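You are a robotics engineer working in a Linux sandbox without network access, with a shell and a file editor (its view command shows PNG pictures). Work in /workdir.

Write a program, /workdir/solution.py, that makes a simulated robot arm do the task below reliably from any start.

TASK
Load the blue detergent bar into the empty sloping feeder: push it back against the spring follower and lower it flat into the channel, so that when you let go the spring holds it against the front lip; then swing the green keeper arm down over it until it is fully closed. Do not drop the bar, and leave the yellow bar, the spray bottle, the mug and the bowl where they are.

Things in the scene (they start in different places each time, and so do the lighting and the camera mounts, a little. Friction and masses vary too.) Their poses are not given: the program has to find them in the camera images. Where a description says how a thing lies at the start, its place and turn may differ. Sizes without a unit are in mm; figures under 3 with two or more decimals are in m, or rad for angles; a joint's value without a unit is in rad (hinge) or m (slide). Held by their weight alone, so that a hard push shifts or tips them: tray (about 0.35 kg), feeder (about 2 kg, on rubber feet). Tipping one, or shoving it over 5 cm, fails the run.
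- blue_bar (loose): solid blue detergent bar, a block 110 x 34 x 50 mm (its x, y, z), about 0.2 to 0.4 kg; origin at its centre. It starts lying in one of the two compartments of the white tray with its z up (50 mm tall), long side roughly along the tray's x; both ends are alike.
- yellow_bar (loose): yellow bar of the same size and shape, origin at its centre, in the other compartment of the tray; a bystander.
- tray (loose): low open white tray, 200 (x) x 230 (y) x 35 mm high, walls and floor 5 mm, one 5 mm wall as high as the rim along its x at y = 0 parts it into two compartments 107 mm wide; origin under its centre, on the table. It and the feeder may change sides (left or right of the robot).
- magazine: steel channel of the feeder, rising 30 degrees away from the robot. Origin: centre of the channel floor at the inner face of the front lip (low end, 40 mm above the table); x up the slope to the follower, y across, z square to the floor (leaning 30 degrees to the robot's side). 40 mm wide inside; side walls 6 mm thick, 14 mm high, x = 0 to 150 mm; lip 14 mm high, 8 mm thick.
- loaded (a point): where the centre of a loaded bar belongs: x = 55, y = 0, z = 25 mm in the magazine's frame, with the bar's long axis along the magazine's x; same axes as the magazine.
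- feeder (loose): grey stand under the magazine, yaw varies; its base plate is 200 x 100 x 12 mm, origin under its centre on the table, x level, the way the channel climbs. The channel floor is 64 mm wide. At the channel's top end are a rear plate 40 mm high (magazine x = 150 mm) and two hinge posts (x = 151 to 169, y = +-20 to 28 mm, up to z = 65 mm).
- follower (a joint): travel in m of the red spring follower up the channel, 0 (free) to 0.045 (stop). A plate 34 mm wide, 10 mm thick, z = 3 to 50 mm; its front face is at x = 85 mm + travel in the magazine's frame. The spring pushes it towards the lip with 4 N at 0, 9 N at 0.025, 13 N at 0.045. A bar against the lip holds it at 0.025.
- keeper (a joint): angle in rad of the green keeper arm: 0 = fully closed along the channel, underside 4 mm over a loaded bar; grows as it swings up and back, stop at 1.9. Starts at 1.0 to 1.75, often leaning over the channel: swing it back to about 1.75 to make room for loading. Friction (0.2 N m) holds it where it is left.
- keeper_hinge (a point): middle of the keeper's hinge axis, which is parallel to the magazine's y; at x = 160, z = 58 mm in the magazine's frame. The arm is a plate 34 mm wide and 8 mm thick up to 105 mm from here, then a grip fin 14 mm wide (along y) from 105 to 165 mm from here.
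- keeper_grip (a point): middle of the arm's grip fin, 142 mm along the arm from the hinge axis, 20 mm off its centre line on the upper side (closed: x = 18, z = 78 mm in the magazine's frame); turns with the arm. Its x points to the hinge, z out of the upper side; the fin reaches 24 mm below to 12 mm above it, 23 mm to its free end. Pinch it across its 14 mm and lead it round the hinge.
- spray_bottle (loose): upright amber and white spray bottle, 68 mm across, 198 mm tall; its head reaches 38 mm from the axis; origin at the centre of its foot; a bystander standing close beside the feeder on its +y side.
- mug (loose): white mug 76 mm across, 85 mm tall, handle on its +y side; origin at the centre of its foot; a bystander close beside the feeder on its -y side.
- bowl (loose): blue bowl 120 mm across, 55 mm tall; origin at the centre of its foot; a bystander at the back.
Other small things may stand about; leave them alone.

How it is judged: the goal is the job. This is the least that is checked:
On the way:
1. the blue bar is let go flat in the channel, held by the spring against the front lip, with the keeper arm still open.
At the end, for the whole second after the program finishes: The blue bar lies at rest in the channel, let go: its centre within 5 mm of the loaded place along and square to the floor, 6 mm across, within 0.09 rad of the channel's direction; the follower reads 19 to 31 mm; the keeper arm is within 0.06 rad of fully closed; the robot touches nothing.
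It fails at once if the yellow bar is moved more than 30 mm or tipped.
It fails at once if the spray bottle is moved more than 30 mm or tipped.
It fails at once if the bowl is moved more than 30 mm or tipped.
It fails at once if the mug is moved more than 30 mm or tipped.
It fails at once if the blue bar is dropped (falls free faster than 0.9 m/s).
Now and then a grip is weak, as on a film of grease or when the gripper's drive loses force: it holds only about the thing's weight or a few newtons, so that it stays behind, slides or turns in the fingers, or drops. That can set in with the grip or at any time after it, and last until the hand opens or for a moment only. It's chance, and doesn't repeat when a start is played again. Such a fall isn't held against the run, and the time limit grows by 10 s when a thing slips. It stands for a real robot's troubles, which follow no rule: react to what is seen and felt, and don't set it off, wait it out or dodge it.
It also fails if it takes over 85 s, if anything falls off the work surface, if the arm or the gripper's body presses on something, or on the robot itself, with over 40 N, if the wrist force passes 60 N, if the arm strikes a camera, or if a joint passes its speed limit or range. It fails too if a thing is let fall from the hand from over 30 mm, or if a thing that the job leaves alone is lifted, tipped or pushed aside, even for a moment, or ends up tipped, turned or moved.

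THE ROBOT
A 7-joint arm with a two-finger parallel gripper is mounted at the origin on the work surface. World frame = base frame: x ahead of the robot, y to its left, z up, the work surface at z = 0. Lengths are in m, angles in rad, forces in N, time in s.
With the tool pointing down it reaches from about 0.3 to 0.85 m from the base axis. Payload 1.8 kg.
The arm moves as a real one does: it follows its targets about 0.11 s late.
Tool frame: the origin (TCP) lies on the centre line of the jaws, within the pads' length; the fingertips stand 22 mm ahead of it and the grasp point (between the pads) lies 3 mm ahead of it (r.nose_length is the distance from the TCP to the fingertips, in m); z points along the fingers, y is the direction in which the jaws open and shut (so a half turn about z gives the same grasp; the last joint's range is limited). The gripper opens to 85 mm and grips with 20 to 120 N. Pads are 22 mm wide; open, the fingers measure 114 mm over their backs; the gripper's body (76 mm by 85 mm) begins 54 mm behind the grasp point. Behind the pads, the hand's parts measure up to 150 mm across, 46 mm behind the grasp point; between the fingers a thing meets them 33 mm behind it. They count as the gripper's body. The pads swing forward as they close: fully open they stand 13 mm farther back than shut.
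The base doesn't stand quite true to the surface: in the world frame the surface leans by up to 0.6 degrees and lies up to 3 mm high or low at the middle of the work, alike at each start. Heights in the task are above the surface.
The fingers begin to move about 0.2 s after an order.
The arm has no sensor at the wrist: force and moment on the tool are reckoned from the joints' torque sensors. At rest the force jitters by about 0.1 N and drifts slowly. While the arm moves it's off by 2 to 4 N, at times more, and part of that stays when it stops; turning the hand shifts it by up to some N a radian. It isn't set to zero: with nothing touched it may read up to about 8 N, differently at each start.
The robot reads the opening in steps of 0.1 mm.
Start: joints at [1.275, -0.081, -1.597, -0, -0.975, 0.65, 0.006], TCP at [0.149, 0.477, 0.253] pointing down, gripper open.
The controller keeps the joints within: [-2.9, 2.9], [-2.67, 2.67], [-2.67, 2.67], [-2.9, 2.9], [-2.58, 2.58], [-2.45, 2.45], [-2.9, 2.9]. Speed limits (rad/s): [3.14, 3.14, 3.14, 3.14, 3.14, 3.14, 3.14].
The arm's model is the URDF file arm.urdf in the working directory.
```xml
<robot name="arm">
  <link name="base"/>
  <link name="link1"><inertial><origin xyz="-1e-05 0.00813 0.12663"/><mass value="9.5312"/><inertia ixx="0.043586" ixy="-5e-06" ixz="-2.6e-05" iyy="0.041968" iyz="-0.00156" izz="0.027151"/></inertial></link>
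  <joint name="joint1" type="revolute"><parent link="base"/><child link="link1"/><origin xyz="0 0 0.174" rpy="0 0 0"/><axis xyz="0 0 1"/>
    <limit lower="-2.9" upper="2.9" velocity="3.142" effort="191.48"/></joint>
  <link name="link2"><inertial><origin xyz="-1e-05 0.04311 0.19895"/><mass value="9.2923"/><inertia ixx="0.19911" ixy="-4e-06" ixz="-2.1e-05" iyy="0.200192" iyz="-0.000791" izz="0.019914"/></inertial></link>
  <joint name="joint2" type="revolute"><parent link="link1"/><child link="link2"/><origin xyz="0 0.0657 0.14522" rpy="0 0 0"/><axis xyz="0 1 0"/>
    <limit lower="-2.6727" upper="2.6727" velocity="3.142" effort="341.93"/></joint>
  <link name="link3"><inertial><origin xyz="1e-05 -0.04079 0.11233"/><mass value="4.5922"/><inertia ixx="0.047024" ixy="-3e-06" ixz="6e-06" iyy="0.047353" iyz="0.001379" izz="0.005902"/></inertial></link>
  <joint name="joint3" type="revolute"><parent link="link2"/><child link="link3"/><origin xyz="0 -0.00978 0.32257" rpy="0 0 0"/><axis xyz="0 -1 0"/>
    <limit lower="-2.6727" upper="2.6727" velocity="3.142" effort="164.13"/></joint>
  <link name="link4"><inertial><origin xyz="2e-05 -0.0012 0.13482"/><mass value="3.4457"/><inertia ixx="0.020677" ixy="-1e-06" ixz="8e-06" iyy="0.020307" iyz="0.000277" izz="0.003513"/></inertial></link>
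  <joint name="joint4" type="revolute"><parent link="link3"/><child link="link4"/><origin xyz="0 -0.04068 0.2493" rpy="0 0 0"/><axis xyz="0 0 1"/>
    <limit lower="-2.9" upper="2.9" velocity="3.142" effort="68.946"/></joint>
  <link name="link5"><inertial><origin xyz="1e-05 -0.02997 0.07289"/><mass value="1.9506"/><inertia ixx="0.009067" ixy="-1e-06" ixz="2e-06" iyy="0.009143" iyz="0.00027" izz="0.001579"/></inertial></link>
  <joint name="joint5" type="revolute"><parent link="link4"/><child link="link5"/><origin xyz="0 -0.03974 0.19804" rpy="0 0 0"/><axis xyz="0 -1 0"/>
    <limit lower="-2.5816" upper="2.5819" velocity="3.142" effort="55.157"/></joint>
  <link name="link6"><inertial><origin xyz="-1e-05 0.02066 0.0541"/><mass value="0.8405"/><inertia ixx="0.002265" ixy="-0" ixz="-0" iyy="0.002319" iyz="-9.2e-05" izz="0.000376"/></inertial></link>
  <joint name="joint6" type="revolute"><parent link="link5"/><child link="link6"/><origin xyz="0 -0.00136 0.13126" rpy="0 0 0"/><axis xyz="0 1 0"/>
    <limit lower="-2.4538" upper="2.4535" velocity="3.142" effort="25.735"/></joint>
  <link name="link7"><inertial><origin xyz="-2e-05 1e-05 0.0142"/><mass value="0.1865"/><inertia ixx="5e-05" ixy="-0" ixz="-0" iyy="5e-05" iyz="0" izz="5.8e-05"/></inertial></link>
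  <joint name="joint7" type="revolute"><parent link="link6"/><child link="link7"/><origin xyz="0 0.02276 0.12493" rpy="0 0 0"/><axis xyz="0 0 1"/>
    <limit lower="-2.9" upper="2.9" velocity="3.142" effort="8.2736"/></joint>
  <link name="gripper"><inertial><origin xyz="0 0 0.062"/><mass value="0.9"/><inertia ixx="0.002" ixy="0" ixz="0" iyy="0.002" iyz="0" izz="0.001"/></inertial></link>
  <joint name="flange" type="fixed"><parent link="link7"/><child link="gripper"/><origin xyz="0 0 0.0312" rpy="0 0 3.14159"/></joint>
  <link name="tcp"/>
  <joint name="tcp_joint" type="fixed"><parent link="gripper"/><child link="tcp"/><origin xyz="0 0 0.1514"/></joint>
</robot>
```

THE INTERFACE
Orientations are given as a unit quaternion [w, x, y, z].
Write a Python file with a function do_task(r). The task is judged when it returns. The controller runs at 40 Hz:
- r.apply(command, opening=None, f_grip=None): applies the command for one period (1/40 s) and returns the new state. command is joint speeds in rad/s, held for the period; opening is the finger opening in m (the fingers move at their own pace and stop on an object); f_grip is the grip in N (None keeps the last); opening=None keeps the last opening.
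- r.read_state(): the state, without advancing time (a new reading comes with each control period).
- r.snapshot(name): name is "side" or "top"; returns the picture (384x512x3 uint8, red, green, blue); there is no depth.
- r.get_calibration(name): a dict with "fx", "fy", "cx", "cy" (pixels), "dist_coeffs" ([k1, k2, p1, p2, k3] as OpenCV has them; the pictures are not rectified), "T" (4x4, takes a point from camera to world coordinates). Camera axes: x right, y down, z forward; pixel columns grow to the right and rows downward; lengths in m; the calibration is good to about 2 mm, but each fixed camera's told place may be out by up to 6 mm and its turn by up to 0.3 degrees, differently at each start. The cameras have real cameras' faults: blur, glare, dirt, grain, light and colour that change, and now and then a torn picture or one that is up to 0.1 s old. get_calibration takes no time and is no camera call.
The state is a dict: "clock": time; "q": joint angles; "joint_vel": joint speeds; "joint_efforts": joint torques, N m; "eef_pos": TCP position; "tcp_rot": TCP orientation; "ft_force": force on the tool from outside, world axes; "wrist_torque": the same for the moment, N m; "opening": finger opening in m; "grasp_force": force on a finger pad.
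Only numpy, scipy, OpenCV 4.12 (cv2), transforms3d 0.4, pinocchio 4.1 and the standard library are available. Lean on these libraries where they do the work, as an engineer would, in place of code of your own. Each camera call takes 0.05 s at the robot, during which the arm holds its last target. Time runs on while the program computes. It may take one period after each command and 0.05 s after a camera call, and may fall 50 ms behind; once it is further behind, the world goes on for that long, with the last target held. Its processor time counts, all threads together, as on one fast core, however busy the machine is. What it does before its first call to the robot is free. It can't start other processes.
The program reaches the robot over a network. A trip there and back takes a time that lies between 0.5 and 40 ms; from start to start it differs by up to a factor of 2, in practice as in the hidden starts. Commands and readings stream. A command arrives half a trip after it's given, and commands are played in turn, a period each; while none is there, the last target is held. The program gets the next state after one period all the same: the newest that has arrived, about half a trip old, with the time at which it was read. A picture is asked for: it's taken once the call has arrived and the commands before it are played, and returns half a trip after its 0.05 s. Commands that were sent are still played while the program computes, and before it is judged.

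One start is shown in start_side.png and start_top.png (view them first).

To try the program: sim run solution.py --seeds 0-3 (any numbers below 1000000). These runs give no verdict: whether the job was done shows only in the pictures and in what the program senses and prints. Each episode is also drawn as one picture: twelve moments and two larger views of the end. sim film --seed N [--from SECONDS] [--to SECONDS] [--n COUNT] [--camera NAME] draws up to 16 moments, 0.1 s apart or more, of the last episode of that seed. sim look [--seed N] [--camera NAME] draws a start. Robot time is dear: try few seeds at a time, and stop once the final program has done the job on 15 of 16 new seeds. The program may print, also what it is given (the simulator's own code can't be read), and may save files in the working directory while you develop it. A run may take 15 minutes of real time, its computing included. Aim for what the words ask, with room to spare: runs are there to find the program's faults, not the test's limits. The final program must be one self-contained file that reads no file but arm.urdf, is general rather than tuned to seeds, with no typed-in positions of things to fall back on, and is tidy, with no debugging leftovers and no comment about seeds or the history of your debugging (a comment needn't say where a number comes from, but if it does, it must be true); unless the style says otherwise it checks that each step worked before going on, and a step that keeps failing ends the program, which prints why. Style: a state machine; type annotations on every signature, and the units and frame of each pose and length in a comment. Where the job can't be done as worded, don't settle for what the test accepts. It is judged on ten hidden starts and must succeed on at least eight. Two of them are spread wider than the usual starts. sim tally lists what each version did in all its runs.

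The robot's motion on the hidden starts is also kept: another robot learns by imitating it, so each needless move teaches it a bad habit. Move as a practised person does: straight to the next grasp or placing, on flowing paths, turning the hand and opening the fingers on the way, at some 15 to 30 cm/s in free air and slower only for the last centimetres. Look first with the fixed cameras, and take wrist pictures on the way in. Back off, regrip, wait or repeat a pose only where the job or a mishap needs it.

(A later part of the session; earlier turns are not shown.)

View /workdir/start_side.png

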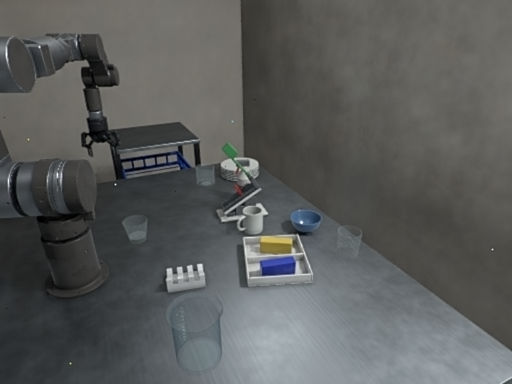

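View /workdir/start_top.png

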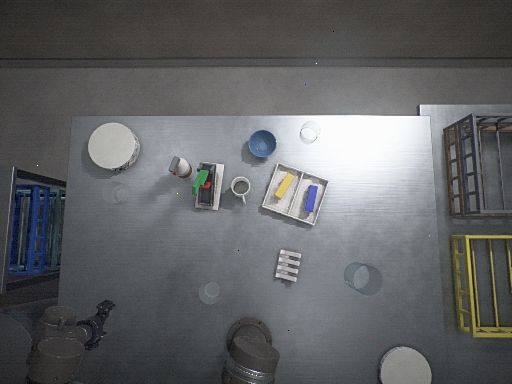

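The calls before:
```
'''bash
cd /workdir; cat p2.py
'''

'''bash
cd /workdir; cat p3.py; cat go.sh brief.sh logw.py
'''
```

```text


# ---------------------------------------------------------------- moving

PERIOD = 0.025                      # s
GRASP_POINT = pose((0, 0, 0.003))   # the hand in the tool frame
FINGERS_DOWN = pose(turn=(math.pi, 0, 0))  # the hand in a frame that it meets from +z, jaws along y
FAST, SLOW = 0.28, 0.07             # m/s
TURN_RADIUS = 0.22                  # m, a turn of 1 rad takes as long as a move of this length
JOINT_SPEED = 2.2                   # rad/s
LAG_PERIODS = 5                     # from a command to the reading that shows it
MAX_TRIM = np.array([0.015] * 3 + [0.04] * 3)  # m and rad
SIDE_COMPLIANCE = 0.00045           # m/N, typical for the hand across its jaws
START_JOINTS = np.array([1.275, -0.081, -1.597, 0, -0.975, 0.65, 0.006])  # rad
POSTURE_WEIGHTS = np.array([0, 1, 4, 2, 1, 0.3, 0])  # how hard the spare freedom pulls each joint to its start


def never() -> bool:
    """A condition that does not end a move."""
    return False


def gap(start: Array, end: Array) -> Array:
    """Shift (m) and turn (rad) from one pose to another, in world axes."""
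    return np.r_[end[:3, 3] - start[:3, 3], pin.log3(end[:3, :3] @ start[:3, :3].T)]


def shifted(frame: Array, shift: Vector) -> Array:
    """The pose moved by `shift` (m, world)."""
    return pose(shift) @ frame


def at_level(frame: Array, height: float) -> Array:
    """The pose moved straight up or down to the world z `height` (m)."""
    return shifted(frame, (0, 0, height - frame[2, 3]))


def backed(hand: Array, distance: float) -> Array:
    """The pose `hand` drawn back along the fingers by `distance` (m)."""
    return hand @ pose((0, 0, -distance))


class Way(NamedTuple):
    hand: Array                   # pose to go to
    speed: float                  # m/s on the way there
    opening: float | None = None  # m, ordered on setting out for it


def trajectory(start: Array, ways: Sequence[Way], blend: float) -> Iterator[tuple[Array, float | None]]:
    """Hand pose and opening (m) for each period, with corners and speeds blended over `blend` (s)."""
    poses = np.array([start] + [way.hand for way in ways])
    turns = Rotation.from_matrix(start[:3, :3].T @ poses[:, :3, :3]).as_rotvec()
    knots = np.c_[poses[:, :3, 3], turns]
    legs = np.diff(knots, axis=0)
    lengths = np.maximum(np.linalg.norm(legs[:, :3], axis=1), TURN_RADIUS * np.linalg.norm(legs[:, 3:], axis=1))
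    times = np.r_[0, np.cumsum(lengths / [way.speed for way in ways] + 1e-6)]
    clock = np.arange(-blend / 2, times[-1] + blend / 2 + PERIOD, PERIOD)
    window = np.hanning(2 * round(blend / 2 / PERIOD) + 1)
    samples = np.transpose([np.interp(clock, times, column) for column in knots.T])
    samples = convolve1d(samples, window / window.sum(), axis=0, mode="nearest")
    for sample, leg in zip(samples, np.searchsorted(times[1:-1], clock)):
        hand = start @ pose(turn=sample[3:])
        hand[:3, 3] = sample[:3]
        yield hand, ways[leg].opening


class Arm:
    """Moves the hand along Cartesian paths and keeps the latest readings."""

    def __init__(self, robot: Any) -> None:
        self.robot = robot
        self.model = pin.buildModelFromUrdf("arm.urdf")
        self.data = self.model.createData()
        self.tcp = self.model.getFrameId("tcp")
        self.state = robot.read_state()
        # The arm hangs a little below its start target until it first moves.
        at_start = np.abs(self.state["q"] - START_JOINTS).max() < 0.03
        self.joints = np.array(START_JOINTS if at_start else self.state["q"])  # rad, the controller's target
        self.targets = deque([self.forward(self.joints)], maxlen=LAG_PERIODS + 1)  # recent wanted hand poses
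        # m and rad, world: what was added to each of them to make up for the arm's yielding under load
        self.trims = deque([np.zeros(6)], maxlen=LAG_PERIODS + 1)
        self.forces = deque([np.array(self.state["ft_force"])], maxlen=4)  # N, world
        self.bias = self.forces[0]  # N, world

    def forward(self, joints: Array) -> Array:
        """Pose of the hand for joint angles (rad)."""
        pin.framesForwardKinematics(self.model, self.data, joints)
        return self.data.oMf[self.tcp].homogeneous @ GRASP_POINT

    @property
    def hand(self) -> Array:
        """Measured pose of the hand."""
        return self.forward(np.array(self.state["q"]))

    @property
    def target(self) -> Array:
        """Wanted pose of the hand."""
        return self.targets[-1]

    @property
    def opening(self) -> float:
        """Measured finger opening (m)."""
        return self.state["opening"]

    def force(self, frame: Array) -> Array:
        """Force (N) on the hand since `tare`, along the axes of the pose `frame`."""
        return frame[:3, :3].T @ (np.mean(list(self.forces)[-2:], axis=0) - self.bias)

    def tare(self) -> None:
        """Count the present force as none."""
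        self.bias = np.mean(self.forces, axis=0)

    def step(self, hand: Array, opening: float | None = None, grip: float | None = None, firm: bool = False) -> None:
        """Head for the pose `hand` for one period; `opening` in m, `grip` in N; `firm` resists loads."""
        wanted = np.zeros(6)
        if firm:
            wanted = gap(self.hand, self.targets[0]) + self.trims[0]
            # Giving way to a force across the jaws is not made up for: that would store it up in friction.
            wanted[:3] += hand[:3, 1] * self.force(hand)[1] * SIDE_COMPLIANCE
        trim = 0.85 * self.trims[-1] + 0.15 * np.clip(wanted, -MAX_TRIM, MAX_TRIM)
        joints = self.joints.copy()
        pace = min(1.0, float(np.linalg.norm(gap(self.target, hand))) / 0.006)
        drift = 0.01 * pace * POSTURE_WEIGHTS * (START_JOINTS - joints)
        for _ in range(3):
            error = gap(self.forward(joints), hand) + trim
            jacobian = pin.computeFrameJacobian(self.model, self.data, joints, self.tcp, pin.LOCAL_WORLD_ALIGNED)
            joints += drift + jacobian.T @ np.linalg.solve(jacobian @ jacobian.T + 1e-4 * np.eye(6),
                                                           error - jacobian @ drift)
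            drift = np.zeros(7)
        joints = np.clip(joints, self.model.lowerPositionLimit + 0.05, self.model.upperPositionLimit - 0.05)
        speeds = (joints - self.joints) / PERIOD
        speeds /= max(1.0, np.abs(speeds).max() / JOINT_SPEED)
        self.joints = self.joints + speeds * PERIOD
        self.targets.append(hand)
        self.trims.append(trim)
        self.state = self.robot.apply(speeds, opening, grip)
        self.forces.append(np.array(self.state["ft_force"]))

    def hold(self, seconds: float, opening: float | None = None, grip: float | None = None,
             until: Callable[[], bool] = never, firm: bool = False) -> bool:
        """Keep the target until a condition holds (True) or the time is up; `opening` in m, `grip` in N."""
        for _ in range(round(seconds / PERIOD)):
            self.step(self.target, opening, grip, firm)
            if until():
                return True
        return False

    def move(self, ways: Sequence[Way], blend: float = 0.7, until: Callable[[], bool] = never,
             firm: bool = False) -> bool:
        """Follow the ways, blended over `blend` (s); returns False if `until` cut the move short."""
        for hand, opening in trajectory(self.target, ways, blend):
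            self.step(hand, opening, firm=firm)
            if until():
                return False
        return True

    def brake(self) -> None:
        """Come smoothly to rest after a move was cut short in free air."""
        stride = gap(self.targets[-2], self.target)[:3]
        for share in np.linspace(0.9, 0, 10):
            self.step(shifted(self.target, share * stride))

    def stop_at_contact(self) -> None:
        """Take back what was commanded along the fingers beyond the place the hand has reached."""
        self.step(backed(self.target, (inverse(self.hand) @ self.target)[2, 3]))

    def settle(self, seconds: float = 0.6) -> None:
        """Let the hand catch up with its target."""
        self.hold(seconds, until=lambda: np.linalg.norm(gap(self.hand, self.target)[:3]) < 0.0015)

    def let_go(self, opening: float) -> None:
        """Open the fingers to `opening` (m) and wait until they are free."""
        self.hold(0.8, opening, until=lambda: self.opening > opening - 0.004)
```

```text


# ---------------------------------------------------------------- the job

KEEPER_OPEN = 1.75       # rad, where the keeper is swung to
KEEPER_ROOMY = 1.62      # rad, from here on it is out of the way already
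FIN_OPENING = 0.040      # m, fingers about to pinch the fin
BAR_OPENING = 0.056      # m, fingers about to grip the bar
SLIM_OPENING = 0.044     # m, fingers off the bar and still clear of the spray bottle
FIN_FORCE, BAR_FORCE = 20.0, 110.0  # N
# The hand in the bar's frame: fingertips above the tray's rim, and leaning so as to lean less at the feeder.
BAR_GRASP = pose((0, 0, 0.022), (0, 0.15, 0)) @ FINGERS_DOWN
TRAY_FLOOR = 0.005       # m, above the surface
SPRING_FELT = 6.5        # N, the least that the pushed follower presses back with
SIDE_STEPS = (0, 0.003, -0.003)  # m, magazine y: where the channel is felt for
MAX_VISITS = 4           # of any one state


class Toe(NamedTuple):
    """How the held bar is placed: by the middle of its far bottom edge, in the magazine's frame."""
    x: float      # m
    z: float      # m
    pitch: float  # rad, far end down


# The bar goes in near end first. That needs the least push on the spring, which is nearly enough to slide
# the feeder; once the near end is behind the lip, the feeder takes the spring's force itself.
HOVER = Toe(0.066, 0.052, -0.17)    # for the last look
ENTRY = Toe(0.078, 0.040, -0.17)    # just short of the follower, the near end higher than the lip
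PUSHED = Toe(0.112, 0.040, -0.17)   # the near end just past the lip
HOOKED = Toe(0.117, 0.032, -0.245)  # the near end down behind the lip
LEVEL = Toe(0.114, 0.005, 0.0)
PRESSED = Toe(0.114, -0.010, 0.0)   # aimed at until the floor is felt


class State(Enum):
    SURVEY = auto()
    OPEN_KEEPER = auto()
    PICK = auto()
    CARRY = auto()
    ALIGN = auto()
    HOOK = auto()
    SEAT = auto()
    WITHDRAW = auto()
    RELEASE = auto()
    CLOSE_KEEPER = auto()
    CHECK_CLOSED = auto()
    FIND_KEEPER = auto()
    FIND_BAR = auto()
    REGRIP = auto()
    DONE = auto()


class Stuck(Exception):
    """The job cannot go on, for the reason given."""


def lying_bar(top: Camera, patch: Array, height: float) -> Array:
    """Rough pose of a level bar from its pixels in the top picture, centre `height` (m) above the surface."""
    points = np.array([top.at_height(pixel, 1.5 * height) for pixel in patch[::3]])
    centre = points.mean(axis=0)
    along = np.linalg.svd(points - centre, full_matrices=False)[2][0]
    centre[2] = surface_height(centre) + height
    return pose(centre, (0, 0, math.atan2(along[1], along[0])))


def locate_bar(cameras: Sequence[Camera], home: Array, hiders: Sequence[Box]) -> Array | None:
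    """Pose of a bar that may have fallen anywhere and onto any face; `home` is its first pose, in the tray."""
    seen = sighting(cameras, BLUE)
    if seen is None:
        return None
    top, (patch, place) = cameras[0], seen
    in_tray = np.linalg.norm(gap(lying_bar(top, patch, 0.03), home)[:2]) < 0.06
    used = [top] if in_tray or place is None else cameras  # the tray's wall hides half of it from the side
    options = []
    for upward, turn in ((2, (0, 0, 0)), (1, (math.pi / 2, 0, 0)), (0, (0, math.pi / 2, 0))):
        guess = lying_bar(top, patch, BAR_HALF[upward] + TRAY_FLOOR * in_tray) @ pose(turn=turn)
        options.append((fit_bar(used, guess, (1, 1, 0.003, *np.eye(3)[upward]), hiders), 0.0))
        if len(used) > 1 and upward:  # leaning on something
            guess[:3, 3] = place
            options.append((fit_bar(used, guess, np.ones(6), hiders), 0.015))
    scores = [np.mean([agreement(camera, bar_boxes(bar), BLUE, hiders) for camera in used]) - handicap
              for bar, handicap in options]
    NOTE.append(f'locate {np.round(scores,3).tolist()}')
    return options[np.argmax(scores)][0] if max(scores) > 0.85 else None


class Loader:
    """The state machine: each state's method does its step, checks it and returns the next state."""

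    def __init__(self, robot: Any) -> None:
        self.robot = robot
        self.arm = Arm(robot)
        self.cameras = [Camera(name, robot.get_calibration(name)) for name in ("top", "side")]
        self.feeder = Feeder(0, 0, 0, 0, 0)
        self.bar = np.eye(4)    # pose of the bar as last known
        self.home = np.eye(4)   # pose of the bar in the tray at the start
        self.held = inverse(BAR_GRASP)  # pose of the bar in the hand's frame
        self.sight_error = np.zeros(3)  # m, world: seen minus true place, at the feeder
        self.stop_felt = False  # whether the keeper was felt to meet its stop
        self.across = 0.0       # m, magazine y at which the bar is put in
        self.misses = 0         # insertions that failed with the present grip

    def run(self) -> None:
        """Go from state to state until the job is done."""
        visits: Counter[State] = Counter()
        state = State.SURVEY
        while state is not State.DONE:
            visits[state] += 1
            if visits[state] > MAX_VISITS:
                raise Stuck(f"{state.name} was tried {MAX_VISITS} times without getting on")
            state = getattr(self, state.name.lower())()

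    # ---- helpers

    def look(self, cameras: Sequence[Camera]) -> Array:
        """Take new pictures; returns the pose of the hand in them."""
        shots, hands = [], []
        for _ in range(3):
            shots.append([self.robot.snapshot(camera.name) for camera in cameras])
            self.arm.state = self.robot.read_state()
            hands.append(self.arm.hand)
        for camera, series in zip(cameras, zip(*shots)):
            camera.develop(series)
        return hands[1]

    def facing(self, bar: Array) -> Array:
        """Of the bar's four alike poses, the one with z upward and x the way the channel climbs."""
        if bar[2, 2] < 0:
            bar = bar @ pose(turn=(math.pi, 0, 0))
        return bar if bar[:3, 0] @ self.feeder.stand()[:3, 0] > 0 else bar @ pose(turn=(0, 0, math.pi))

    def hand_at_fin(self, angle: float) -> Array:
        """Pose of the hand on the fin for a keeper angle (rad); it leans to the robot as the keeper closes."""
        reach = np.linalg.norm((self.feeder.arm(KEEPER_OPEN) @ (*FIN_GRIP, 1))[:2])  # m, from the base axis
        lean = np.interp(reach, (0.66, 0.86), (0.275, -0.25))  # rad, away from the robot with the keeper open
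        hand = self.feeder.stand() @ pose(turn=(0, (lean + 0.6) * angle / KEEPER_OPEN - 0.6, 0)) @ FINGERS_DOWN
        hand[:3, 3] = (self.feeder.arm(angle) @ (*FIN_GRIP, 1))[:3] - self.sight_error
        return hand

    def hand_for_bar(self, toe: Toe) -> Array:
        """Pose of the hand that holds the bar there."""
        edge = self.feeder.magazine() @ pose((toe.x, self.across, toe.z), (0, toe.pitch, 0))
        return edge @ pose(BAR_HALF * (-1, 0, 1)) @ inverse(self.held)

    def bottom_edge(self, end: int) -> Array:
        """Middle (m, magazine frame) of the held bar's far (1) or near (-1) bottom edge."""
        return (inverse(self.feeder.magazine()) @ self.arm.hand @ self.held @ pose(BAR_HALF * (end, 0, -1)))[:3, 3]

    def bar_lost(self) -> bool:
        """Whether the fingers have closed further than the bar lets them."""
        return self.arm.opening < 0.026

    def fin_lost(self) -> bool:
        """Whether the fingers have closed further than the fin lets them."""
        return self.arm.opening < 0.009

    def bumped(self) -> bool:
        """Whether something pushes back along the fingers."""
        return self.arm.force(self.arm.target)[2] < -10

    def travel_level(self, hand: Array) -> float:
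        """World z (m) at which the hand carries the bar between that pose and the feeder."""
        on_bottle_side = (inverse(self.feeder.stand()) @ hand)[1, 3] > 0.03
        return 0.295 if on_bottle_side else 0.21

    def gateway(self, level: float) -> Array:
        """Pose of the hand at the world z `level` (m) before the feeder, clear of the open keeper."""
        hand = self.feeder.stand() @ pose((-0.055, 0, 0), (0, -SLOPE / 2, 0)) @ FINGERS_DOWN
        return at_level(hand, level)

    def pinch_fin(self) -> bool:
        """Close the fingers on the fin, and tell whether it is between them."""
        self.arm.tare()
        self.arm.hold(0.8, 0.0, FIN_FORCE, until=lambda: self.arm.state["grasp_force"] > FIN_FORCE / 2)
        return 0.009 < self.arm.opening < 0.02

    def swing(self, legs: Sequence[tuple[float, float]]) -> bool:
        """Lead the pinched fin round the hinge through (angle in rad, speed in m/s) legs, giving way to
        the hinge; tells whether the fin stayed in the fingers."""
        arm, angle = self.arm, self.feeder.keeper
        hinge = shifted(self.feeder.arm(angle), -self.sight_error)
        pinch = inverse(hinge) @ arm.target[:, 3]
        ways = []
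        for end, speed in legs:
            for between in np.linspace(angle, end, 2 + int(abs(end - angle) / 0.06))[1:]:
                hand = self.hand_at_fin(between)
                hand[:, 3] = hinge @ pose(turn=(0, between - self.feeder.keeper, 0)) @ pinch
                ways.append(Way(hand, speed))
            angle = end
        give = np.zeros(3)  # m, world
        for hand, _ in trajectory(arm.target, ways, 0.3):
            outward = arm.hand[:3, 3] - hinge[:3, 3]
            # direction, force (N) that is let pass, and speed (m/s) of giving way per newton above it
            for axis, slack, ease in ((outward / np.linalg.norm(outward), 4, 0.0008), (hinge[:3, 1], 1.5, 0.003)):
                load = arm.force(np.eye(4)) @ axis
                give += axis * np.clip(load - np.clip(load, -slack, slack), -15, 15) * ease * PERIOD
            arm.step(shifted(hand, give))
            if self.fin_lost():
                arm.brake()
                return False
        return True

    def lower_bar(self, legs: Sequence[tuple[Toe, float]], limit: float, firm: bool) -> tuple[bool, float]:
        """Lead the bar through (place, speed in m/s) legs, or until it lands with a force of `limit` (N).

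        Returns whether it landed, and the most (N) that the follower pressed back with.
        """
        arm, channel, spring = self.arm, self.feeder.magazine(), 0.0

        def stopped() -> bool:
            nonlocal spring
            back, _, up = arm.force(channel) * (-1, 1, 1)
            spring = max(spring, back)
            return up > limit or back > 30 or self.bar_lost()

        ways = [Way(self.hand_for_bar(toe), speed) for toe, speed in legs]
        landed = not arm.move(ways, 0.2, stopped, firm)
        if landed:
            arm.stop_at_contact()
        return landed, spring

    def refit_feeder(self, cameras: Sequence[Camera], hiders: Sequence[Box]) -> None:
        """Update the feeder's pose and the keeper's angle from the latest pictures."""
        doubt = (0.003, 0.003, 0.0005, 0.015, 0.3) if len(cameras) > 1 else (0.002, 0.001, 0.0003, 0.003, 0.3)
        self.feeder, _ = fit_feeder(cameras, self.feeder, doubt, (Stage(1.2, 2, 0.5), Stage(0.6, 3, 1)), hiders)

    def spot_keeper(self) -> None:
        """Take as the keeper's angle the one at which the side picture is greenest under the fin."""
        options = [self.feeder._replace(keeper=angle) for angle in np.linspace(0, 1.9, 64)]
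        self.feeder = likeliest_feeder(self.cameras[1:], options, np.zeros((1, 3)))

    def see_bar_loaded(self) -> bool:
        """Whether a new side picture shows the bar flat in the channel and against the lip."""
        side = self.cameras[1]
        hiders = hand_boxes(self.look([side]), self.arm.opening)
        self.feeder = self.feeder._replace(loaded=True)
        self.refit_feeder([side], hiders)
        channel = self.feeder.magazine()
        hiders.append(Box(channel, (-0.009, -0.027, -0.01), (0.15, -0.020, 0.015)))  # the near wall
        self.bar = fit_bar([side], channel @ pose(LOADED), (0.02, 0.02, 0.02, 0, 0.5, 0), hiders, True)
        error = inverse(channel @ pose(LOADED)) @ self.bar
        score = agreement(side, bar_boxes(self.bar), BLUE, hiders)
        NOTE.append(f'agree {score:.2f} {np.round(error[:3,3]*1000,1)} {error[0,2]:.3f}')
        loaded = score > 0.75 and np.abs(error[:3, 3]).max() < 0.008 and abs(error[0, 2]) < 0.1
        self.feeder = self.feeder._replace(loaded=loaded)
        if not loaded:
            print("The bar is not lying in the channel.")
        return loaded

    # ---- states

    def survey(self) -> State:
        """Find the feeder and the bar."""
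        self.look(self.cameras)
        for camera in self.cameras:
            camera.align()
        top = self.cameras[0]
        feeder, seen = find_feeder(self.cameras), sighting(self.cameras, BLUE)
        if feeder is None or seen is None:
            print("The feeder or the blue bar is not to be seen.")
            return State.SURVEY
        self.feeder = feeder
        bar = fit_bar([top], lying_bar(top, seen[0], TRAY_FLOOR + BAR_HALF[2]), (1, 1, 0, 0, 0, 1))
        self.bar = self.home = self.facing(bar)
        scores = [agreement(camera, feeder.boxes(), GREEN) for camera in self.cameras]
        if min(*scores, agreement(top, bar_boxes(bar), BLUE)) < 0.7:
            print("The feeder or the blue bar does not match the pictures.")
            return State.SURVEY
        return State.PICK if feeder.keeper > KEEPER_ROOMY else State.OPEN_KEEPER

    def open_keeper(self) -> State:
        """Pinch the fin and swing the keeper back."""
        arm, fin = self.arm, self.hand_at_fin(self.feeder.keeper)
        arm.move([Way(backed(fin, 0.085), FAST, FIN_OPENING), Way(backed(fin, 0.015), 0.2), Way(fin, SLOW)], 0.6)
        held = self.pinch_fin() and self.swing([(KEEPER_OPEN + 0.05, 0.14)])
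        arm.let_go(FIN_OPENING)
        if not held:
            print("The fin slipped out of the fingers.")
            return State.FIND_KEEPER
        self.feeder = self.feeder._replace(keeper=KEEPER_OPEN)
        return State.PICK

    def pick(self) -> State:
        """Come down on the bar and grip it across its width."""
        arm, grasp, self.across = self.arm, self.bar @ BAR_GRASP, 0.0
        start, above = arm.target, backed(grasp, 0.10)
        ways = []
        fin = self.hand_at_fin(self.feeder.keeper)
        if np.linalg.norm(gap(start, fin)[:3]) < 0.05:
            start = backed(start, 0.06)
            ways.append(Way(start, 0.2))
        if np.linalg.norm(gap(start, above)[:2]) > 0.12:
            # Keep above the keeper's tip while passing the feeder, and above the spray bottle elsewhere.
            way = gap(start, above)[:2]
            to_fin = gap(start, fin)[:2]
            share = np.clip(to_fin @ way / (way @ way), 0, 1)
            if share > 0.1 and np.linalg.norm(to_fin - share * way) < 0.14:
                over = shifted(above, (*((share - 1) * way), 0))
                ways.append(Way(at_level(over, fin[2, 3] + 0.09), FAST, BAR_OPENING))
            above = at_level(above, 0.27)
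        ways += [Way(above, FAST, BAR_OPENING), Way(backed(grasp, 0.025), FAST), Way(grasp, SLOW)]
        arm.move(ways)
        arm.hold(0.8, 0.0, BAR_FORCE, until=lambda: arm.state["grasp_force"] > BAR_FORCE / 2)
        arm.hold(0.075)
        self.held, self.misses = inverse(BAR_GRASP), 0
        if not 0.026 < arm.opening < 0.038:
            print("The fingers did not close on the bar.")
            return State.FIND_BAR
        return State.CARRY

    def carry(self) -> State:
        """Lift the bar over the bystanders and bring it in front of the follower."""
        arm, start, hover = self.arm, self.arm.target, self.hand_for_bar(HOVER)
        level = self.travel_level(start)
        x, y = (inverse(self.feeder.stand()) @ start)[:2, 3]
        if abs(y) < 0.03 and -0.1 < x < 0.1:  # it fell in line with the channel
            ways = [Way(backed(start, 0.07), SLOW)]
        else:
            ways = [Way(shifted(start, (0, 0, 0.02)), 0.12), Way(at_level(start, level), FAST), Way(self.gateway(level), FAST)]
        ways += [Way(shifted(hover, (0, 0, 0.015)), 0.22), Way(hover, SLOW)]
        if not arm.move(ways, until=self.bar_lost):
            print("The bar slipped out of the fingers.")
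            arm.brake()
            return State.FIND_BAR
        return State.ALIGN

    def align(self) -> State:
        """See the bar and the channel in the same pictures, which cancels the cameras' errors."""
        self.arm.settle()
        hand = self.look(self.cameras)
        if self.bar_lost():
            print("The bar slipped out of the fingers.")
            return State.FIND_BAR
        hiders = hand_boxes(hand, self.arm.opening)
        expected = hand @ self.held
        self.bar = fit_bar(self.cameras, expected, (1, 1, 1, 0, 1, 0), hiders)
        if abs((inverse(expected) @ self.bar)[0, 2]) < 0.08:  # too little to tell from no turn at all
            self.bar = fit_bar(self.cameras, shifted(expected, gap(expected, self.bar)[:3]), (1, 1, 1, 0, 0, 0), hiders)
        self.refit_feeder(self.cameras, hiders + bar_boxes(self.bar))
        seen = inverse(hand) @ self.bar
        # A few millimetres off the expected place are as likely an error of sight as a shift of the bar.
        seen[1:3, 3] -= 0.4 * np.clip(seen[1:3, 3] - (0, self.held[2, 3]), -0.005, 0.005)
        self.held, self.sight_error = seen, hand[:3, 1] * seen[1, 3]
        slip = BAR_GRASP @ self.held
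        NOTE.append(f'slip {np.round(slip[:3,3]*1000,1)} {slip[0,2]:.3f} agree {[round(agreement(c,bar_boxes(self.bar),BLUE,hiders),2) for c in self.cameras]} yaw {self.feeder.yaw:.3f}')
        if abs(slip[0, 3]) > 0.02 or not -0.010 < slip[2, 3] < 0.012 or abs(slip[0, 2]) > 0.2 or self.misses > 1:
            print("The bar does not sit firmly in the fingers.")
            return State.REGRIP
        return State.HOOK

    def hook(self) -> State:
        """Push the follower back with the bar's far end and bring the near end down behind the lip."""
        arm = self.arm
        arm.tare()
        legs = [(ENTRY, 0.07), (PUSHED, 0.05), (HOOKED, 0.022)]
        for self.across in np.multiply(SIDE_STEPS, 1 if self.held[1, 3] < 0 else -1):
            landed, spring = self.lower_bar(legs, 13, firm=True)
            NOTE.append(f'hook {landed} {spring:.1f} {np.round(self.bottom_edge(-1)*1000,1)} {np.round(arm.force(self.feeder.magazine()),1)}')
            if spring < SPRING_FELT or self.bar_lost():
                print("The bar is not held against the spring.")
                return State.WITHDRAW
            if not landed or self.bottom_edge(-1)[2] < 0.007:
                return State.SEAT
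            print("The bar's near end came down on a wall or the lip.")
            arm.move([Way(backed(arm.target, 0.005), 0.04)], 0.1, firm=True)
            legs = [(PUSHED._replace(x=HOOKED.x), 0.03), (HOOKED._replace(x=HOOKED.x + 0.003), 0.022)]
        return State.WITHDRAW

    def seat(self) -> State:
        """Swing the far end down and press the bar onto the floor, while the spring holds it to the lip."""
        landed, _ = self.lower_bar([(LEVEL, 0.06), (PRESSED, 0.017)], 18, firm=False)
        NOTE.append(f'seat {landed} {np.round(self.bottom_edge(-1)*1000,1)} {self.bottom_edge(1)[2]*1000:.1f} {np.round(self.arm.force(self.feeder.magazine()),1)}')
        if landed and not self.bar_lost() and max(self.bottom_edge(end)[2] for end in (1, -1)) < 0.004:
            return State.RELEASE
        return State.RELEASE if self.see_bar_loaded() else State.WITHDRAW

    def withdraw(self) -> State:
        """Take the bar back out of the channel for another look."""
        self.misses += 1
        if not self.bar_lost():
            raised = PUSHED._replace(x=self.bottom_edge(1)[0])
            self.arm.move([Way(self.hand_for_bar(toe), SLOW) for toe in (raised, ENTRY, HOVER)], 0.25, firm=True)
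        self.across = 0.0
        return State.ALIGN

    def release(self) -> State:
        """Let go, go up to the fin, and see that the spring holds the bar."""
        arm = self.arm
        arm.let_go(SLIM_OPENING)
        fin = self.hand_at_fin(self.feeder.keeper)
        clear = backed(arm.target, 0.045)
        before = shifted(fin, self.feeder.stand()[:3, :3] @ (-0.065, 0, 0.035))
        arm.move([Way(clear, 0.15), Way(before, FAST, FIN_OPENING), Way(backed(fin, 0.03), 0.2), Way(fin, 0.1)], 0.45)
        if not self.see_bar_loaded():
            return State.FIND_BAR
        return State.CLOSE_KEEPER

    def close_keeper(self) -> State:
        """Pinch the fin and lead the keeper down until it meets its stop."""
        arm, angle = self.arm, self.feeder.keeper
        fin = self.hand_at_fin(angle)
        if np.linalg.norm(gap(arm.target, fin)[:3]) > 0.01:
            arm.move([Way(backed(fin, 0.07), FAST, FIN_OPENING), Way(backed(fin, 0.015), 0.2), Way(fin, SLOW)], 0.5)
        channel, self.stop_felt = self.feeder.magazine(), False
        if self.pinch_fin() and self.swing([(min(0.2, angle), 0.16), (min(0.06, angle), 0.06)]):
            arm.tare()
            met = not arm.move([Way(backed(arm.target, -0.024), 0.02)], 0.1, lambda: arm.force(channel)[2] > 7)
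            arm.stop_at_contact()
            depth = (inverse(self.hand_at_fin(0)) @ arm.hand)[2, 3]  # m past the closed pose
            self.stop_felt = met and depth < 0.011  # deeper than that, the fingertips meet the bar
            NOTE.append(f'stop {met} {depth*1000:.1f}')
        arm.let_go(FIN_OPENING)
        return State.CHECK_CLOSED

    def check_closed(self) -> State:
        """Draw the hand away and see that the keeper is down over the loaded bar."""
        arm = self.arm
        arm.move([Way(backed(arm.target, 0.08), 0.2)], 0.4)
        hiders = hand_boxes(self.look(self.cameras[1:]), arm.opening)
        self.spot_keeper()
        self.refit_feeder(self.cameras[1:], hiders)
        if self.feeder.keeper > (0.07 if self.stop_felt else 0.03):  # the picture alone is good to 0.04 rad
            print("The keeper is not fully closed.")
            return State.CLOSE_KEEPER
        keeper = [box for box in self.feeder.boxes() if box.paint == GREEN]
        if agreement(self.cameras[1], bar_boxes(self.bar), BLUE, hiders + keeper) < 0.6:
            raise Stuck("the bar does not show under the closed keeper")
        return State.DONE

    def find_keeper(self) -> State:
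        """Draw the hand away and see where the keeper was left."""
        arm = self.arm
        arm.move([Way(backed(arm.target, 0.085), 0.2)], 0.4)
        hiders = hand_boxes(self.look(self.cameras[1:]), arm.opening)
        self.spot_keeper()
        self.refit_feeder(self.cameras[1:], hiders)
        return State.PICK if self.feeder.keeper > KEEPER_ROOMY else State.OPEN_KEEPER

    def find_bar(self) -> State:
        """Draw the empty hand out of the top camera's view and see how the bar lies now."""
        arm = self.arm
        if arm.opening > 0.026:
            arm.let_go(arm.opening + 0.01)
        clear = backed(arm.target, 0.06)
        level = max(clear[2, 3], 0.28)
        bearing = math.atan2(clear[1, 3], clear[0, 3])
        for side_step in (0, -math.copysign(0.7, bearing)):
            view = pose(turn=(0, 0, bearing + side_step)) @ pose((0.33, 0, level), (0, -0.25, 0)) @ FINGERS_DOWN
            ways = [] if side_step else [Way(clear, 0.2), Way(at_level(clear, level), FAST)]
            arm.move([*ways, Way(view, FAST, BAR_OPENING)])
            bar = locate_bar(self.cameras, self.home, hand_boxes(self.look(self.cameras), arm.opening))
            if bar is not None:
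                break
        else:
            raise Stuck("the blue bar is not to be seen")
        self.bar = self.facing(bar)
        if self.bar[2, 2] < 0.7:
            raise Stuck("the blue bar has fallen over")
        return State.PICK

    def regrip(self) -> State:
        """Set the bar down where it came from, to grip it anew."""
        arm, down = self.arm, self.home @ inverse(self.held)
        level = self.travel_level(down)
        ways = [Way(self.gateway(level), FAST), Way(at_level(down, level), FAST), Way(shifted(down, (0, 0, 0.02)), 0.2)]
        if not arm.move(ways, until=self.bar_lost):
            print("The bar slipped out of the fingers.")
            arm.brake()
            return State.FIND_BAR
        arm.tare()
        arm.move([Way(shifted(down, (0, 0, -0.003)), 0.03)], 0.2, self.bumped)
        arm.stop_at_contact()
        return State.FIND_BAR


def do_task(r: Any) -> None:
    """Do the job with the robot `r`, or print why it could not be done."""
    try:
        Loader(r).run()
        print("The bar is loaded and the keeper is closed.")
    except Stuck as reason:
        print(f"Giving up: {reason}.")
#!/bin/bash
cat p1.py p2.py p3.py > solution.py; cat solution.py logw.py > dev.py
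sim run dev.py --seeds $1 > last.txt; python rename.py < last.txt; grep -v KEY last.txt
grep -v -e 'pick>CARRY' -e 'carry>ALIGN' -e drawn -e printed -e 'open_keeper>PICK' -e KEY -e 'The bar is loaded' -e 'survey>[OP]' last.txt | sed -e 's/peaks (forces.*limit)://' -e '/find_bar>/!s/bar \[[^]]*\] \[[^]]*\]//' -e 's/  */ /g'


_task=do_task
def do_task(r):
    import pickle, builtins
    L=dict(S=[],C=[],I=[],M=[],cal={n:r.get_calibration(n) for n in('top','side')})
    class W:
        def __getattr__(s,k): return getattr(r,k)
        def apply(s,c,opening=None,f_grip=None):
            st=r.apply(c,opening,f_grip); L['S'].append(st); L['C'].append((np.array(c),opening,f_grip)); return st
        def snapshot(s,n):
            im=r.snapshot(n); L['I'].append((len(L['S']),n,im)); return im
        def mark(s,*a): L['M'].append((len(L['S']),)+tuple(np.array(x) if not isinstance(x,str) else x for x in a))
    w=W()
    if 'Loader' in globals():
        for nm in [n for n in vars(Loader) if n.upper() in State.__members__]:
            def wrap(fn,nm):
                def g(self):
                    w.mark(nm); out=fn(self)
                    w.mark('/',self.feeder,self.bar,self.arm.hand,self.arm.target)
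                    np.set_printoptions(suppress=True,precision=1,linewidth=200)
                    b=inverse(self.feeder.magazine())@self.bar
                    print(f'{r.read_state()["clock"]:5.1f} {nm}>{out.name} k={self.feeder.keeper:.2f} bar',b[:3,3]*1000,np.round(pin.log3(b[:3,:3])*57.3,1),*NOTE); NOTE.clear()
                    return out
                return g
            setattr(Loader,nm,wrap(getattr(Loader,nm),nm))
    try: _task(w)
    finally:
        k='%d'%(abs(L['cal']['top']['T'][0,3])*1e8); pickle.dump(L,open(f'log/t{k}.pkl','wb')); print('KEY',k)
NOTE=[]
PROBE=False
def probe(self):
    arm=self.arm; ch=self.feeder.magazine(); out=[]
    at=lambda z,y=0: ch@pose((.066,y,z),(0,.21,0))@pose((-.055,0,.025))@inverse(self.held)
    edge=lambda:(inverse(ch)@arm.hand@self.held@[.055,0,-.025,1])[:3]*1000
    arm.move([Way(at(.022),.08)],.2); arm.settle(); arm.tare()
    if arm.move([Way(at(.006),.02)],.15,lambda:arm.force(ch)[2]>5):
        arm.hold(.2); arm.tare()
        for d in(1,-1):
            arm.move([Way(at(.006,d*.014),.008)],.1,lambda:-d*arm.force(ch)[1]>2.5); out.append(edge()[1]); out.append((arm.hand@[0,0,0,1])[1]*0)
        NOTE.append(f'WALLS {np.round(out[::2],1)} centre {np.mean(out[::2]):.1f}')
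    else: arm.stop_at_contact(); NOTE.append(f'WALLHIT {edge()}')
    arm.move([Way(at(.006),.02),Way(at(.025),.05),Way(self.hand_for_bar(HOVER),.08)],.15); arm.settle()
```

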